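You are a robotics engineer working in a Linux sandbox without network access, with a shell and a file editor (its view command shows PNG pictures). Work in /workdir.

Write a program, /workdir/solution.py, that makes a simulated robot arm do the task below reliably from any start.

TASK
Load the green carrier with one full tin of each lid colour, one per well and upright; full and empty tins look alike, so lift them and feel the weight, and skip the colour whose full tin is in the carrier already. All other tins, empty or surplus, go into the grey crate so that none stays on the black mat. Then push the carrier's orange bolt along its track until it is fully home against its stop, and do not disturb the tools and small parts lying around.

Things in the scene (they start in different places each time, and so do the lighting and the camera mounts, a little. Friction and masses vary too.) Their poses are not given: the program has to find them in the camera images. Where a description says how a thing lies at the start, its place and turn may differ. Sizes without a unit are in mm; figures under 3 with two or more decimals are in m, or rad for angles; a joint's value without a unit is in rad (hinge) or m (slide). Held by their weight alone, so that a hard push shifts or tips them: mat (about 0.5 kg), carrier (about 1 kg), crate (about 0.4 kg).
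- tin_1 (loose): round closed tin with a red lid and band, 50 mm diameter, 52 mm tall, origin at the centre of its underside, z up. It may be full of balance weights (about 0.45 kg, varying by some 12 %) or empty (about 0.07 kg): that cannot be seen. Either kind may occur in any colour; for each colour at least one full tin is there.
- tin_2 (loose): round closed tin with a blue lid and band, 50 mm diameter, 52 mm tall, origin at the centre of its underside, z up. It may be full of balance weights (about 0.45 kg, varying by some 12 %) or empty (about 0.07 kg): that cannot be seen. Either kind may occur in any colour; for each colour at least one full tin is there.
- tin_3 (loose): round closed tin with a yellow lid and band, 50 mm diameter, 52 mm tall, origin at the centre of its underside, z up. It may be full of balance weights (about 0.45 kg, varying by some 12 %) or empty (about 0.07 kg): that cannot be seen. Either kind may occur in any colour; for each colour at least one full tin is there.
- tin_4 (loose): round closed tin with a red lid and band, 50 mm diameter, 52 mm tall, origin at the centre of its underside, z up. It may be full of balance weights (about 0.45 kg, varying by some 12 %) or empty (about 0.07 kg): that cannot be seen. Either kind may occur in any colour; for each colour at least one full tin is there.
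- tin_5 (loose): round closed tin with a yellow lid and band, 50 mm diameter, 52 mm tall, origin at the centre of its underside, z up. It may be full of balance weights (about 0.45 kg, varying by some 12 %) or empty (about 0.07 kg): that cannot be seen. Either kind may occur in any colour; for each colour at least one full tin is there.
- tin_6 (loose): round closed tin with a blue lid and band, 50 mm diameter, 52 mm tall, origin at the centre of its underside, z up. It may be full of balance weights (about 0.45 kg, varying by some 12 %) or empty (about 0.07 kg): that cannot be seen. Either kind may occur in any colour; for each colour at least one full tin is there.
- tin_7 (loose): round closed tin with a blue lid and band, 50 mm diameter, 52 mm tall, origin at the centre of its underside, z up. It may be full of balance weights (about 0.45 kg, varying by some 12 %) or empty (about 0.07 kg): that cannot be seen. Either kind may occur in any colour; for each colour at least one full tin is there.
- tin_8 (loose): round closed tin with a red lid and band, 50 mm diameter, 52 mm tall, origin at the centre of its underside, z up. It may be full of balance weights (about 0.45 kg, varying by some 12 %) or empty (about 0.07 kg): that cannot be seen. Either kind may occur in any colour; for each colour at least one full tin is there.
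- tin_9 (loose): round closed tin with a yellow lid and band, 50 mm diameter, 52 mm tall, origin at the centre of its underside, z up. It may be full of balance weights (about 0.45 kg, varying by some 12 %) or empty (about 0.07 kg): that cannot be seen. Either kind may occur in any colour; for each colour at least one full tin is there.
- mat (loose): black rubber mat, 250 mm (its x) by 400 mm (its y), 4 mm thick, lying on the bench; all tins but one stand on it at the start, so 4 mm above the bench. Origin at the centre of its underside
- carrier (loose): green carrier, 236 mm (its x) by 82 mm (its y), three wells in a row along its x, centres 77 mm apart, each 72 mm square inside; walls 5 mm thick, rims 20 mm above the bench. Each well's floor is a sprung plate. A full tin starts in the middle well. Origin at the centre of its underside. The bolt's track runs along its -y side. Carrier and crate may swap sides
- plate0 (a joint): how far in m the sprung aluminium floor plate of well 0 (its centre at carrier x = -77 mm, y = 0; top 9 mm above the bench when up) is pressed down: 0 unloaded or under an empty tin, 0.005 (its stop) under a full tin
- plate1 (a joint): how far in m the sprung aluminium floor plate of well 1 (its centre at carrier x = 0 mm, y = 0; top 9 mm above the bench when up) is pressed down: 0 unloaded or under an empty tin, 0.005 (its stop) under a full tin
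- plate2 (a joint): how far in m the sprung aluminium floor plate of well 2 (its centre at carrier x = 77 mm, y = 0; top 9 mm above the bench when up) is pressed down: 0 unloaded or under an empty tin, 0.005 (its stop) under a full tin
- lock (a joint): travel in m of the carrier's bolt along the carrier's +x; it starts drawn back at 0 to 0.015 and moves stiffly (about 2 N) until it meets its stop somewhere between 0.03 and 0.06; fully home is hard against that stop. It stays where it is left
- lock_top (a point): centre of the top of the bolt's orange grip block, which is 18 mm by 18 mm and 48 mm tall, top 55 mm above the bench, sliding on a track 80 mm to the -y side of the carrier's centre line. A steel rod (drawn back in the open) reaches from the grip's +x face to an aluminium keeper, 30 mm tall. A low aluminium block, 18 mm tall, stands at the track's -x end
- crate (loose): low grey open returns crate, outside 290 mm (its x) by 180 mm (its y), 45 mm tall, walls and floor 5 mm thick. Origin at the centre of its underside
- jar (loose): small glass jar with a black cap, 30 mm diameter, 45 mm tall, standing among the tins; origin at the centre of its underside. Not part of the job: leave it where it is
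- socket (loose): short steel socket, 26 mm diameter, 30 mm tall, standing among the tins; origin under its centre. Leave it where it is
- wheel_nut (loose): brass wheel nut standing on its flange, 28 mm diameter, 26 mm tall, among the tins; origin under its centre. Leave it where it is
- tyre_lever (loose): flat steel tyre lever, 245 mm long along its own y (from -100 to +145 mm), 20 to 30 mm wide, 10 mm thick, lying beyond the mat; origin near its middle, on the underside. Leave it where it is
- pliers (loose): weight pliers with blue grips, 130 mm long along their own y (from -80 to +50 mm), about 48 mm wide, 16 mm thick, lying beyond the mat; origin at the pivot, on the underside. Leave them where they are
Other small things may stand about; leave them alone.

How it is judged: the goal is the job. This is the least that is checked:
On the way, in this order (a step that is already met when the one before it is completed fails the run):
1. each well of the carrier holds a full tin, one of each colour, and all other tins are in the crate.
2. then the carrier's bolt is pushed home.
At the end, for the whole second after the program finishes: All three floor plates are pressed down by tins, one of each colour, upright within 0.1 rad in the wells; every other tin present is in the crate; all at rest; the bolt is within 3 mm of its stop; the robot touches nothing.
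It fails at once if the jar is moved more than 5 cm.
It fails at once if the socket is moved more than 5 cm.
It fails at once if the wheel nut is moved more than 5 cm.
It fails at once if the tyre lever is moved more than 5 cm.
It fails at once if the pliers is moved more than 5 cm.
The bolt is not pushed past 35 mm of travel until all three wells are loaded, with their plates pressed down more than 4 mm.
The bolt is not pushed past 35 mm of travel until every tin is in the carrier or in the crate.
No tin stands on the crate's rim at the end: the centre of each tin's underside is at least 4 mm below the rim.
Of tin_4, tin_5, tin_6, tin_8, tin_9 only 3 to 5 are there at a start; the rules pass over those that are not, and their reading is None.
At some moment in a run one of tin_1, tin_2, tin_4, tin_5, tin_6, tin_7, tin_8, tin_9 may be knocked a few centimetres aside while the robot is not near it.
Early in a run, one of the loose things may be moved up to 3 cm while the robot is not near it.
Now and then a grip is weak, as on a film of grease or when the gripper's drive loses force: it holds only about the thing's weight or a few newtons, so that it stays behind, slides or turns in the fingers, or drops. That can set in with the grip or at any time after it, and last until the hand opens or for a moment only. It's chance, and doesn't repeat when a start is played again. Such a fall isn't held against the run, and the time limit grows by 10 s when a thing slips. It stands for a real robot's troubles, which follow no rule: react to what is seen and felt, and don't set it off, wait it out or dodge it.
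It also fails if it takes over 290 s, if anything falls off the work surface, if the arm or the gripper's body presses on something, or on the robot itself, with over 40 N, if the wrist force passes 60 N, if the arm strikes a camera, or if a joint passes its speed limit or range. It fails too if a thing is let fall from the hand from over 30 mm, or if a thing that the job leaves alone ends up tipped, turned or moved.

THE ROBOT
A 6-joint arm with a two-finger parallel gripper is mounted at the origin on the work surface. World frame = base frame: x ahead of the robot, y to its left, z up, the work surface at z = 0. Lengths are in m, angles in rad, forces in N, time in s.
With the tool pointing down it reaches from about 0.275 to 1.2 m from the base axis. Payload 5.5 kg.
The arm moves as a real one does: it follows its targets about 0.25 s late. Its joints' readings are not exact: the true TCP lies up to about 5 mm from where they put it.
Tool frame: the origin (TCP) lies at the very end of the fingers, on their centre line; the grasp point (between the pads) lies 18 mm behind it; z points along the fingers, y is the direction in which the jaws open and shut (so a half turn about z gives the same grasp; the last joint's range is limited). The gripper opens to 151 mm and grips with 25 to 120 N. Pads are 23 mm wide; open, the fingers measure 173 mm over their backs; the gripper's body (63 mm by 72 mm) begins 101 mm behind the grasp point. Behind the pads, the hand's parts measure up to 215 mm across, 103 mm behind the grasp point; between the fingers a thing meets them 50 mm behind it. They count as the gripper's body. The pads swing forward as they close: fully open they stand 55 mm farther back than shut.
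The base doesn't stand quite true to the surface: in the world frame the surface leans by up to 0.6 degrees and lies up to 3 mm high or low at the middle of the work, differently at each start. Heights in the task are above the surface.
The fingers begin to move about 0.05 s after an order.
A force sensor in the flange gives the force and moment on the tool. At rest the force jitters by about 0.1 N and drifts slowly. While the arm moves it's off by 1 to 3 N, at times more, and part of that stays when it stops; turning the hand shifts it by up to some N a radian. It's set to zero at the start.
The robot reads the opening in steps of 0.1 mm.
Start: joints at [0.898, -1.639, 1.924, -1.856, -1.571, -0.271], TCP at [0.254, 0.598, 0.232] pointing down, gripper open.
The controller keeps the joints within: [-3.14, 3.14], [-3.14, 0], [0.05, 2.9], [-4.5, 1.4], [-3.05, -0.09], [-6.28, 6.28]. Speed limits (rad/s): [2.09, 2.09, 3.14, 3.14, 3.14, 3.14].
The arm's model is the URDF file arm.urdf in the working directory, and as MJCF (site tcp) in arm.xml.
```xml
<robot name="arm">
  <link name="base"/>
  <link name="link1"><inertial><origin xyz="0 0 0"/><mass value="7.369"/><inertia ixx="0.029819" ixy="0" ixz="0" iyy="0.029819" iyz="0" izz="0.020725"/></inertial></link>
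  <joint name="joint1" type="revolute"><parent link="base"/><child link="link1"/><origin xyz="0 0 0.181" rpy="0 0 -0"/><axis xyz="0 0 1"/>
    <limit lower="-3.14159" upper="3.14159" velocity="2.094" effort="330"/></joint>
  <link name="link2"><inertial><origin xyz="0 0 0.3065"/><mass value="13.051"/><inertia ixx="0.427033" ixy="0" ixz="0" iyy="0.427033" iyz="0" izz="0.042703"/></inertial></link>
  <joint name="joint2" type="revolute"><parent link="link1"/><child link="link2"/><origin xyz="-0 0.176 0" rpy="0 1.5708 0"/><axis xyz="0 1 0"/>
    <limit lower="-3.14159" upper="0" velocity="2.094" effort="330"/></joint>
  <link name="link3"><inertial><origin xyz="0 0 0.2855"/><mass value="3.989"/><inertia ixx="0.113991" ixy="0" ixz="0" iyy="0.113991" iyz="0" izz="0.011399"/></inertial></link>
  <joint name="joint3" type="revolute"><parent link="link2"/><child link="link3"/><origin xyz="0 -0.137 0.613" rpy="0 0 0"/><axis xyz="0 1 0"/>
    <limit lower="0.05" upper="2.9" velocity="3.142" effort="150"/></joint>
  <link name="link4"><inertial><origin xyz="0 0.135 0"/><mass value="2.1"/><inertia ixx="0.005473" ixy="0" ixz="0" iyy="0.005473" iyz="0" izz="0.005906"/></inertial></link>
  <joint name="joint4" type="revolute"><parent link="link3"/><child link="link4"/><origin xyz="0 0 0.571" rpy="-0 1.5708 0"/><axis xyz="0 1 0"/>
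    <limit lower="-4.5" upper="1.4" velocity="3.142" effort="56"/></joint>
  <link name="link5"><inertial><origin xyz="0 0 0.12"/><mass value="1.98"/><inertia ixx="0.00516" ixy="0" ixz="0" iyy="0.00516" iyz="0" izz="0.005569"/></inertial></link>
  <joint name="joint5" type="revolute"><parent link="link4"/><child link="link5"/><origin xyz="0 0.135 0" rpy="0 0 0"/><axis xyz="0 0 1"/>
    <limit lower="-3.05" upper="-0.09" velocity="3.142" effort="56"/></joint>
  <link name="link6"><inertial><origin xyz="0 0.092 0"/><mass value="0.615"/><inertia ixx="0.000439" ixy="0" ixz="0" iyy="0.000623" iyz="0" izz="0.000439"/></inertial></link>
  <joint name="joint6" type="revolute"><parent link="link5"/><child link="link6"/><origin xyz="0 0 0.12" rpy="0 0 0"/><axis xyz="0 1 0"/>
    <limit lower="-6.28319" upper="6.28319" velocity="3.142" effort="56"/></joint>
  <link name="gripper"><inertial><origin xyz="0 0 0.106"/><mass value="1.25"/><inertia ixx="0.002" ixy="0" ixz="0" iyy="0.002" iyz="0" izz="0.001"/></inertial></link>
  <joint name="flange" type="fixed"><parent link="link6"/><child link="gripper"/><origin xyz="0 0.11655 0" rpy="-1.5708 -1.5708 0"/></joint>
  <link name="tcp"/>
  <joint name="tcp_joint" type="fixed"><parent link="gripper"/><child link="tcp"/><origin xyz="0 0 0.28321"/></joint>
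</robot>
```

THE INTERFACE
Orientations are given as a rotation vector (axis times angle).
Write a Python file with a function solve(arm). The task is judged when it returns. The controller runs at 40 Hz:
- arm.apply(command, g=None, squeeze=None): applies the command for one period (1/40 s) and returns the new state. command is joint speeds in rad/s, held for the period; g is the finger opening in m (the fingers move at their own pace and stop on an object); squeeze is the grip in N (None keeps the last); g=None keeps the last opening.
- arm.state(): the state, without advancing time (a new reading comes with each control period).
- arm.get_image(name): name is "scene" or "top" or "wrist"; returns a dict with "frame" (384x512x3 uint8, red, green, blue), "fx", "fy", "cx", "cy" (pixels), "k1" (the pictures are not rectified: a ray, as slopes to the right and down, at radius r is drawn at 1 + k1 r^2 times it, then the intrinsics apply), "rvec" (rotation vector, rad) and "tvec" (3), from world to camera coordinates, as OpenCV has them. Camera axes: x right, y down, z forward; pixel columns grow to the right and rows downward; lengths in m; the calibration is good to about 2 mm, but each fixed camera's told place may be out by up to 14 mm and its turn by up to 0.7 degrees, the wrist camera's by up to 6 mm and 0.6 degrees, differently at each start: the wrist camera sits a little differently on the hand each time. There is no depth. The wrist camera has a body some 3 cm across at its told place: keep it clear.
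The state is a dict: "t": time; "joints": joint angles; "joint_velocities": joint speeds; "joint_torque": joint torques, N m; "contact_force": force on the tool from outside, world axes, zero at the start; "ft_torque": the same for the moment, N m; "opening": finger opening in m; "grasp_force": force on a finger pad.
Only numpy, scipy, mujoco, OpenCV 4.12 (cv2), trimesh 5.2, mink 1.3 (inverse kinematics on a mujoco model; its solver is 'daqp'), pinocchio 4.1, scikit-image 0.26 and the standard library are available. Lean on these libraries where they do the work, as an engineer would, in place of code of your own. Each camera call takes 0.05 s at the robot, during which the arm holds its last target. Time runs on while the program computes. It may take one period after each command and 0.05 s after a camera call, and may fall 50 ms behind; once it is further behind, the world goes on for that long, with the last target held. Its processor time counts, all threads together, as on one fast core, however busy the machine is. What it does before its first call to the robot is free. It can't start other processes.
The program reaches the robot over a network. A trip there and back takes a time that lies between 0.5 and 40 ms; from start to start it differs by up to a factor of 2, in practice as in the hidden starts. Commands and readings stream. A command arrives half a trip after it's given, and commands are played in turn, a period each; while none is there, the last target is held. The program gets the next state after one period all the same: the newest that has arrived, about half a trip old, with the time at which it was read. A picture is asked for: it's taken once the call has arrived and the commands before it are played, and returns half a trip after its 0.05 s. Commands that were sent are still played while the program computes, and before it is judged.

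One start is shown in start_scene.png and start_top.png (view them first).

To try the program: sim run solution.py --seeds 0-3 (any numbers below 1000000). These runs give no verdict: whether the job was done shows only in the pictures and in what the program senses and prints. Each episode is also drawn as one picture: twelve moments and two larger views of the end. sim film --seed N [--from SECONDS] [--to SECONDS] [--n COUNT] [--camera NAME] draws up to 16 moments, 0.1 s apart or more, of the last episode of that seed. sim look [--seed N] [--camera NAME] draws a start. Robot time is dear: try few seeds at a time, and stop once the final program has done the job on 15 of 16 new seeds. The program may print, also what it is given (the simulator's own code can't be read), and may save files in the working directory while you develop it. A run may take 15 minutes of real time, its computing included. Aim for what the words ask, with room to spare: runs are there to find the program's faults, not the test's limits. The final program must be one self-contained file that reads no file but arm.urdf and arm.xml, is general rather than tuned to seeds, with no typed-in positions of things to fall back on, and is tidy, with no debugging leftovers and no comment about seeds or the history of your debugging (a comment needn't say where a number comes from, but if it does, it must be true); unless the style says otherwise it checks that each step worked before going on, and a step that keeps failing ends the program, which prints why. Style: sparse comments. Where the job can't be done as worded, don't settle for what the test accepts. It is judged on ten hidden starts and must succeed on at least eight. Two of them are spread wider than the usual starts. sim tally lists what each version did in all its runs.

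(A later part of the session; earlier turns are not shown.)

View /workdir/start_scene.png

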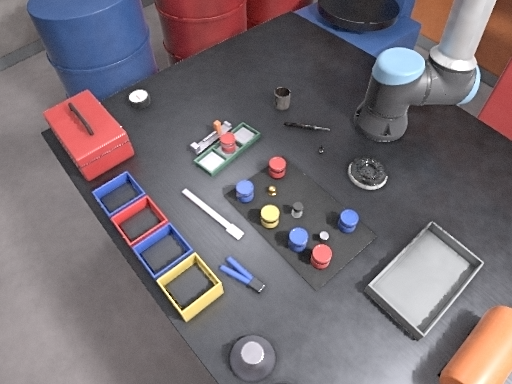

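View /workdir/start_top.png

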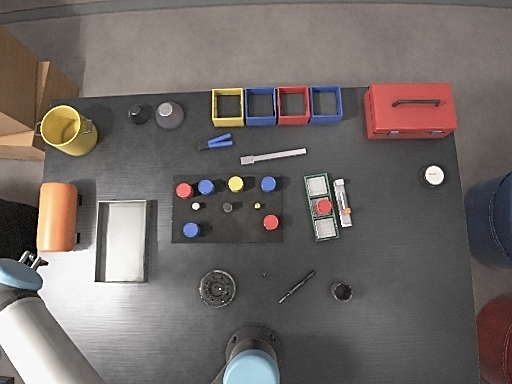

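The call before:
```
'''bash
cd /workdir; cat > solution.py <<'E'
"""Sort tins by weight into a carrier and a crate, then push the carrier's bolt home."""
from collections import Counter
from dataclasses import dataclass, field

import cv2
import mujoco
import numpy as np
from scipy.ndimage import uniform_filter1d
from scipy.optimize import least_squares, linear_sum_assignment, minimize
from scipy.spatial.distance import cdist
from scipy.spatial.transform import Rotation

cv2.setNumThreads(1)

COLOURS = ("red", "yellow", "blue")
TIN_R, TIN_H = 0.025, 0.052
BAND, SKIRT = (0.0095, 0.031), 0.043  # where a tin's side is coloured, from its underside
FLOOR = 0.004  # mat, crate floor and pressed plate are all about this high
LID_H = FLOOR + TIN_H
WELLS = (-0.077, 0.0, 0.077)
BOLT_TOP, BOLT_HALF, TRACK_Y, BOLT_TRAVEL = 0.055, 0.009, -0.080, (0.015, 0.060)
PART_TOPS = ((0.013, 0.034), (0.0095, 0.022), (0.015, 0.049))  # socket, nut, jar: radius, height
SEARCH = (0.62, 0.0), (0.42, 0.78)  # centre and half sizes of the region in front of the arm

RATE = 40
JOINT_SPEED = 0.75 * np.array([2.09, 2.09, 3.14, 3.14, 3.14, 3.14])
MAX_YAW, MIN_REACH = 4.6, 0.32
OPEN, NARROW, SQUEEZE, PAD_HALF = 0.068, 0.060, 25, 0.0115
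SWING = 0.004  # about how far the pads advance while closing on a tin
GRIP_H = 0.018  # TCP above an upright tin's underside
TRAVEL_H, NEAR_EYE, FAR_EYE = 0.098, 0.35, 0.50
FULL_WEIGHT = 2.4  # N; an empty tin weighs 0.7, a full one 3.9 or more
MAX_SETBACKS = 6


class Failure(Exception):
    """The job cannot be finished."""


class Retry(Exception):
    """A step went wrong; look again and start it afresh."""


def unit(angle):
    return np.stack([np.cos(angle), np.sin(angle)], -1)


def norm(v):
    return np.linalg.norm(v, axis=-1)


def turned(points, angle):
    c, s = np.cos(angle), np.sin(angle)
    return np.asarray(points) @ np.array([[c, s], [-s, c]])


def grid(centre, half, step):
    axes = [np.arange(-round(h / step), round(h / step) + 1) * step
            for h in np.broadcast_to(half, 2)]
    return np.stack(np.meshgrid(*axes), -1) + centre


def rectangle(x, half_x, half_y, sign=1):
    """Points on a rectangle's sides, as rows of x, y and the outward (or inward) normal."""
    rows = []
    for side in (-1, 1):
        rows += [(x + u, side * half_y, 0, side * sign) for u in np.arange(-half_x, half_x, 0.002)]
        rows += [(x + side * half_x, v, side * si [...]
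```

```text
seed 1: ran (207.47 s, 4.66 s of it while the program computed)
  peaks (forces smoothed over 0.04 s; joint_speed as a share of its limit): {'wrist_N': 10.59, 'joint_speed': 0.64}
  printed:
    log a699
       0.0 s  DBG top carrier [ 0.52  -0.34   0.105] 0.21
       0.0 s  DBG top crate [ 0.528  0.44  -0.035] 0.73
      10.7 s  DBG calib 0.59 [ 0.0038 -0.0016  0.0001 -0.0047 -0.0034 -0.0082] [ 0.0014 -0.0063  0.0111]
      10.7 s  DBG calib 0.71 [ 0.0039 -0.0016  0.0001 -0.0044 -0.0029 -0.0085] [ 0.0011 -0.0063  0.0096]
      10.7 s  DBG part [0.538 0.093] 0.91
      10.7 s  DBG part [ 0.557 -0.13 ] 0.86
      10.7 s  DBG part [ 0.553 -0.019] 0.60
      13.7 s  DBG crate [ 0.529   0.428  -0.0175] 0.56
      16.7 s  DBG carrier [ 0.531  -0.358   0.1222] 0.55
      16.7 s  tins: {'red': 3, 'yellow': 3, 'blue': 3}; yellow is loaded already
      24.1 s  DBG touch -0.0051
      24.9 s  DBG yaw -1.82 gap 0.025 worst 0.019
      26.3 s  DBG yaw -1.82 gap 0.025 worst 0.019
      32.4 s  red tin weighs 5.2 N DBG slide 0.0030
      35.4 s  DBG hover carrier 0.62 shift 0.0019
      39.0 s  DBG contact 0.0058 slide 0.0040
      42.2 s  DBG carrier [ 0.533  -0.359   0.1309] 0.55
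      42.2 s  red tin is in the carrier DBG [0.0009 0.0018]
      42.2 s  DBG yaw -3.89 gap 0.031 worst 0.006
      44.6 s  the blue tin is not where it was
      46.8 s  DBG yaw -3.19 gap 0.025 worst 0.009
      48.4 s  DBG yaw -3.19 gap 0.026 worst 0.009
      54.6 s  yellow tin weighs 1.1 N DBG slide 0.0000
      57.5 s  DBG hover crate 0.53 shift 0.0051
      59.1 s  DBG crate [ 0.529   0.424  -0.0262] 0.55
      61.1 s  DBG hover crate 0.54 shift 0.0046
      65.7 s  DBG contact -0.0047 slide 0.0010
      68.4 s  DBG crate [ 0.529   0.428  -0.0175] 0.57
      68.4 s  yellow tin is in the crate DBG [-0.0007 -0.002 ]
      68.4 s  DBG yaw -1.25 gap 0.028 worst 0.010
      70.7 s  DBG yaw -1.25 gap 0.027 worst 0.009
      76.8 s  yellow tin weighs 4.7 N DBG slide 0.0010
      79.7 s  DBG hover crate 0.64 shift 0.0043
      84.3 s  DBG contact -0.0054 slide 0.0010
      87.0 s  DBG crate [ 0.529   0.427  -0.0175] 0.56
      87.0 s  yellow tin is in the crate DBG [-0.0041 -0.0021]
      87.0 s  DBG yaw -1.59 gap 0.026 worst 0.013
      89.4 s  DBG yaw -1.59 gap 0.026 worst 0.013
      95.5 s  blue tin weighs 4.2 N DBG slide 0.0000
      98.0 s  DBG hover carrier 0.57 shift 0.0014
     101.7 s  DBG contact 0.0018 slide 0.0000
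     105.0 s  DBG carrier [ 0.531  -0.359   0.1222] 0.52
     105.0 s  blue tin is in the carrier DBG [-0.0011  0.0012]
     105.0 s  DBG yaw -1.44 gap 0.034 worst 0.027
     106.9 s  DBG yaw -1.44 gap 0.035 worst 0.027
     113.1 s  red tin weighs 4.5 N DBG slide 0.0000
     116.3 s  DBG hover crate 0.59 shift 0.0092
     117.9 s  DBG crate [ 0.529   0.423  -0.0262] 0.52
     119.7 s  DBG hover crate 0.58 shift 0.0108
     121.3 s  DBG crate [ 0.529   0.423  -0.0262] 0.53
     127.8 s  DBG contact -0.0063 slide 0.0010
     130.5 s  DBG crate [ 0.529   0.424  -0.0262] 0.56
     130.5 s  red tin is in the crate DBG [-0.0024 -0.0025]
     130.5 s  DBG yaw -1.60 gap 0.027 worst 0.027
     133.0 s  DBG yaw -1.60 gap 0.028 worst 0.027
     139.1 s  red tin weighs 1.0 N DBG slide 0.0010
     142.5 s  DBG hover crate 0.58 shift 0.0028
     147.7 s  DBG contact -0.0059 slide 0.0050
     150.5 s  DBG crate [ 0.529   0.427  -0.0175] 0.57
     150.5 s  red tin is in the crate DBG [-0.001  -0.0006]
     150.5 s  DBG yaw -1.60 gap 0.032 worst 0.015
     153.1 s  DBG yaw -1.60 gap 0.031 worst 0.015
     159.3 s  blue tin weighs 1.6 N DBG slide 0.0010
     162.7 s  DBG hover crate 0.64 shift 0.0027
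     167.8 s  DBG contact -0.0069 slide 0.0040
     170.6 s  DBG crate [ 0.529   0.424  -0.0262] 0.56
     170.6 s  blue tin is in the crate DBG [-0.0034 -0.0006]
     170.6 s  DBG yaw -1.59 gap 0.050 worst 0.050
     172.5 s  DBG yaw -1.59 gap 0.050 worst 0.050
     178.7 s  blue tin weighs 5.0 N DBG slide 0.0010
     180.6 s  DBG hover crate 0.61 shift 0.0022
     184.8 s  DBG contact 0.0005 slide 0.0040
     187.5 s  DBG crate [ 0.529   0.428  -0.0262] 0.57
     187.5 s  blue tin is in the crate DBG [-0.0025 -0.0028]
     192.3 s  DBG carrier [ 0.531  -0.358   0.1222] 0.53
     202.5 s  DBG push [0.38 1.01 1.01] 1.01 [1.01 1.01 1.01 1.01 1.64 1.7  1.78 1.73 1.74 1.74 1.74 1.74 1.74 1.74
     1.74 1.74] False
     206.0 s  DBG carrier [ 0.533  -0.358   0.1396] 0.53
     206.0 s  bolt pushed 33 mm, carrier gave 1.6 mm
     206.0 s  done
seed 2: ran (170.7 s, 3.92 s of it while the program computed)
  peaks (forces smoothed over 0.04 s; joint_speed as a share of its limit): {'wrist_N': 15.41, 'joint_speed': 0.74}
  printed:
    log bf0b
       0.0 s  DBG top carrier [ 0.492  0.46  -0.105] 0.27
       0.0 s  DBG top crate [ 0.58  -0.424 -0.105] 0.70
      10.7 s  DBG calib 0.55 [-0.0001 -0.0043 -0.0004 -0.001   0.0033 -0.0001] [-0.0008 -0.0014  0.0149]
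      10.7 s  DBG calib 0.54 [-0.0002 -0.0043 -0.0004 -0.0011  0.0032 -0.0002] [-0.0006 -0.0015  0.0124]
      10.7 s  DBG part [0.528 0.084] 0.89
      10.7 s  DBG part [ 0.553 -0.144] 0.81
      10.7 s  DBG part [ 0.544 -0.03 ] 0.54
      13.4 s  DBG crate [ 0.573  -0.418  -0.1222] 0.73
      16.4 s  DBG carrier [ 0.476   0.455  -0.1134] 0.56
      16.4 s  tins: {'red': 2, 'yellow': 3, 'blue': 3}; yellow is loaded already
      23.6 s  DBG touch -0.0010
      24.4 s  DBG yaw -1.85 gap 0.028 worst 0.014
      25.7 s  DBG yaw -1.85 gap 0.027 worst 0.014
      31.9 s  blue tin weighs 1.4 N DBG slide 0.0020
      34.2 s  DBG hover crate 0.74 shift 0.0022
      38.0 s  DBG contact 0.0011 slide 0.0010
      40.8 s  DBG crate [ 0.573  -0.418  -0.1222] 0.75
      40.8 s  blue tin is in the crate DBG [-0.0029  0.0019]
      40.8 s  DBG yaw -0.99 gap 0.027 worst 0.014
      42.5 s  DBG yaw -0.99 gap 0.029 worst 0.017
      48.7 s  blue tin weighs 4.6 N DBG slide 0.0000
      52.4 s  DBG hover carrier 0.53 shift 0.0010
      57.2 s  DBG contact -0.0060 slide 0.0010
      60.5 s  DBG carrier [ 0.476   0.456  -0.1134] 0.54
      60.5 s  blue tin is in the carrier DBG [ 0.0016 -0.0008]
      60.5 s  DBG yaw 1.46 gap 0.030 worst 0.007
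      62.8 s  DBG tipped Tin(colour='yellow', xy=array([ 0.5286417 , -0.13100425]), tip=np.float64(2.6315486490765583), heading=np.float64(5.75926057498638), weight=None, seated=False, tries=0) 0.58
      62.8 s  DBG yaw 0.93 gap 0.028 worst 0.015
      64.4 s  DBG yaw 0.93 gap 0.029 worst 0.015
      70.7 s  yellow tin weighs 4.2 N DBG slide 0.0010
      73.3 s  DBG hover crate 0.75 shift 0.0036
      77.1 s  DBG contact 0.0016 slide 0.0010
      79.8 s  DBG crate [ 0.575  -0.418  -0.1222] 0.75
      79.8 s  yellow tin is in the crate DBG [-0.001  0.001]
      79.8 s  DBG yaw 1.80 gap 0.025 worst 0.011
      81.8 s  DBG yaw 1.80 gap 0.027 worst 0.013
      87.9 s  blue tin weighs 4.2 N DBG slide 0.0010
      90.5 s  DBG hover crate 0.74 shift 0.0018
      94.2 s  DBG contact 0.0008 slide 0.0000
      96.9 s  DBG crate [ 0.575  -0.418  -0.1222] 0.75
      96.9 s  blue tin is in the crate DBG [-0.0008  0.0013]
      96.9 s  DBG yaw 1.45 gap 0.037 worst 0.031
      99.1 s  DBG yaw 1.45 gap 0.037 worst 0.031
     105.2 s  yellow tin weighs 1.1 N DBG slide 0.0010
     107.8 s  DBG hover crate 0.67 shift 0.0020
     111.9 s  DBG contact 0.0014 slide 0.0040
     114.6 s  DBG crate [ 0.575  -0.419  -0.1222] 0.75
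     114.6 s  yellow tin is in the crate DBG [0.0005 0.0018]
     114.6 s  DBG yaw 1.80 gap 0.025 worst 0.018
     117.0 s  DBG yaw 1.97 gap 0.030 worst 0.016
     123.2 s  red tin weighs 1.5 N DBG slide 0.0010
     126.3 s  DBG hover crate 0.71 shift 0.0014
     130.2 s  DBG contact 0.0021 slide 0.0030
     132.9 s  DBG crate [ 0.575  -0.419  -0.1222] 0.77
     132.9 s  red tin is in the crate DBG [-0.0003  0.0014]
     132.9 s  DBG yaw 1.45 gap 0.026 worst 0.009
     135.4 s  DBG yaw 1.45 gap 0.026 worst 0.010
     141.5 s  red tin weighs 4.4 N DBG slide 0.0010
     144.0 s  DBG hover carrier 0.58 shift 0.0020
     148.3 s  DBG contact -0.0036 slide 0.0000
     151.5 s  DBG carrier [ 0.477   0.455  -0.1134] 0.53
     151.5 s  red tin is in the carrier DBG [-0.003  -0.0011]
     155.1 s  DBG carrier [ 0.477   0.455  -0.1134] 0.54
     165.7 s  DBG push [1.01 1.01 1.01] 1.01 [1.01 1.01 1.01 1.01 1.39 2.23 2.2  2.13 2.12 2.12 2.13 2.13 2.13 2.13
     2.13 2.13] False
     169.2 s  DBG carrier [ 0.479   0.455  -0.1047] 0.53
     169.2 s  bolt pushed 37 mm, carrier gave 1.5 mm
     169.2 s  done
seed 1 drawn, picture: /workdir/pics/film_8_1.png
seed 2 drawn, picture: /workdir/pics/film_8_2.png
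2 run
```

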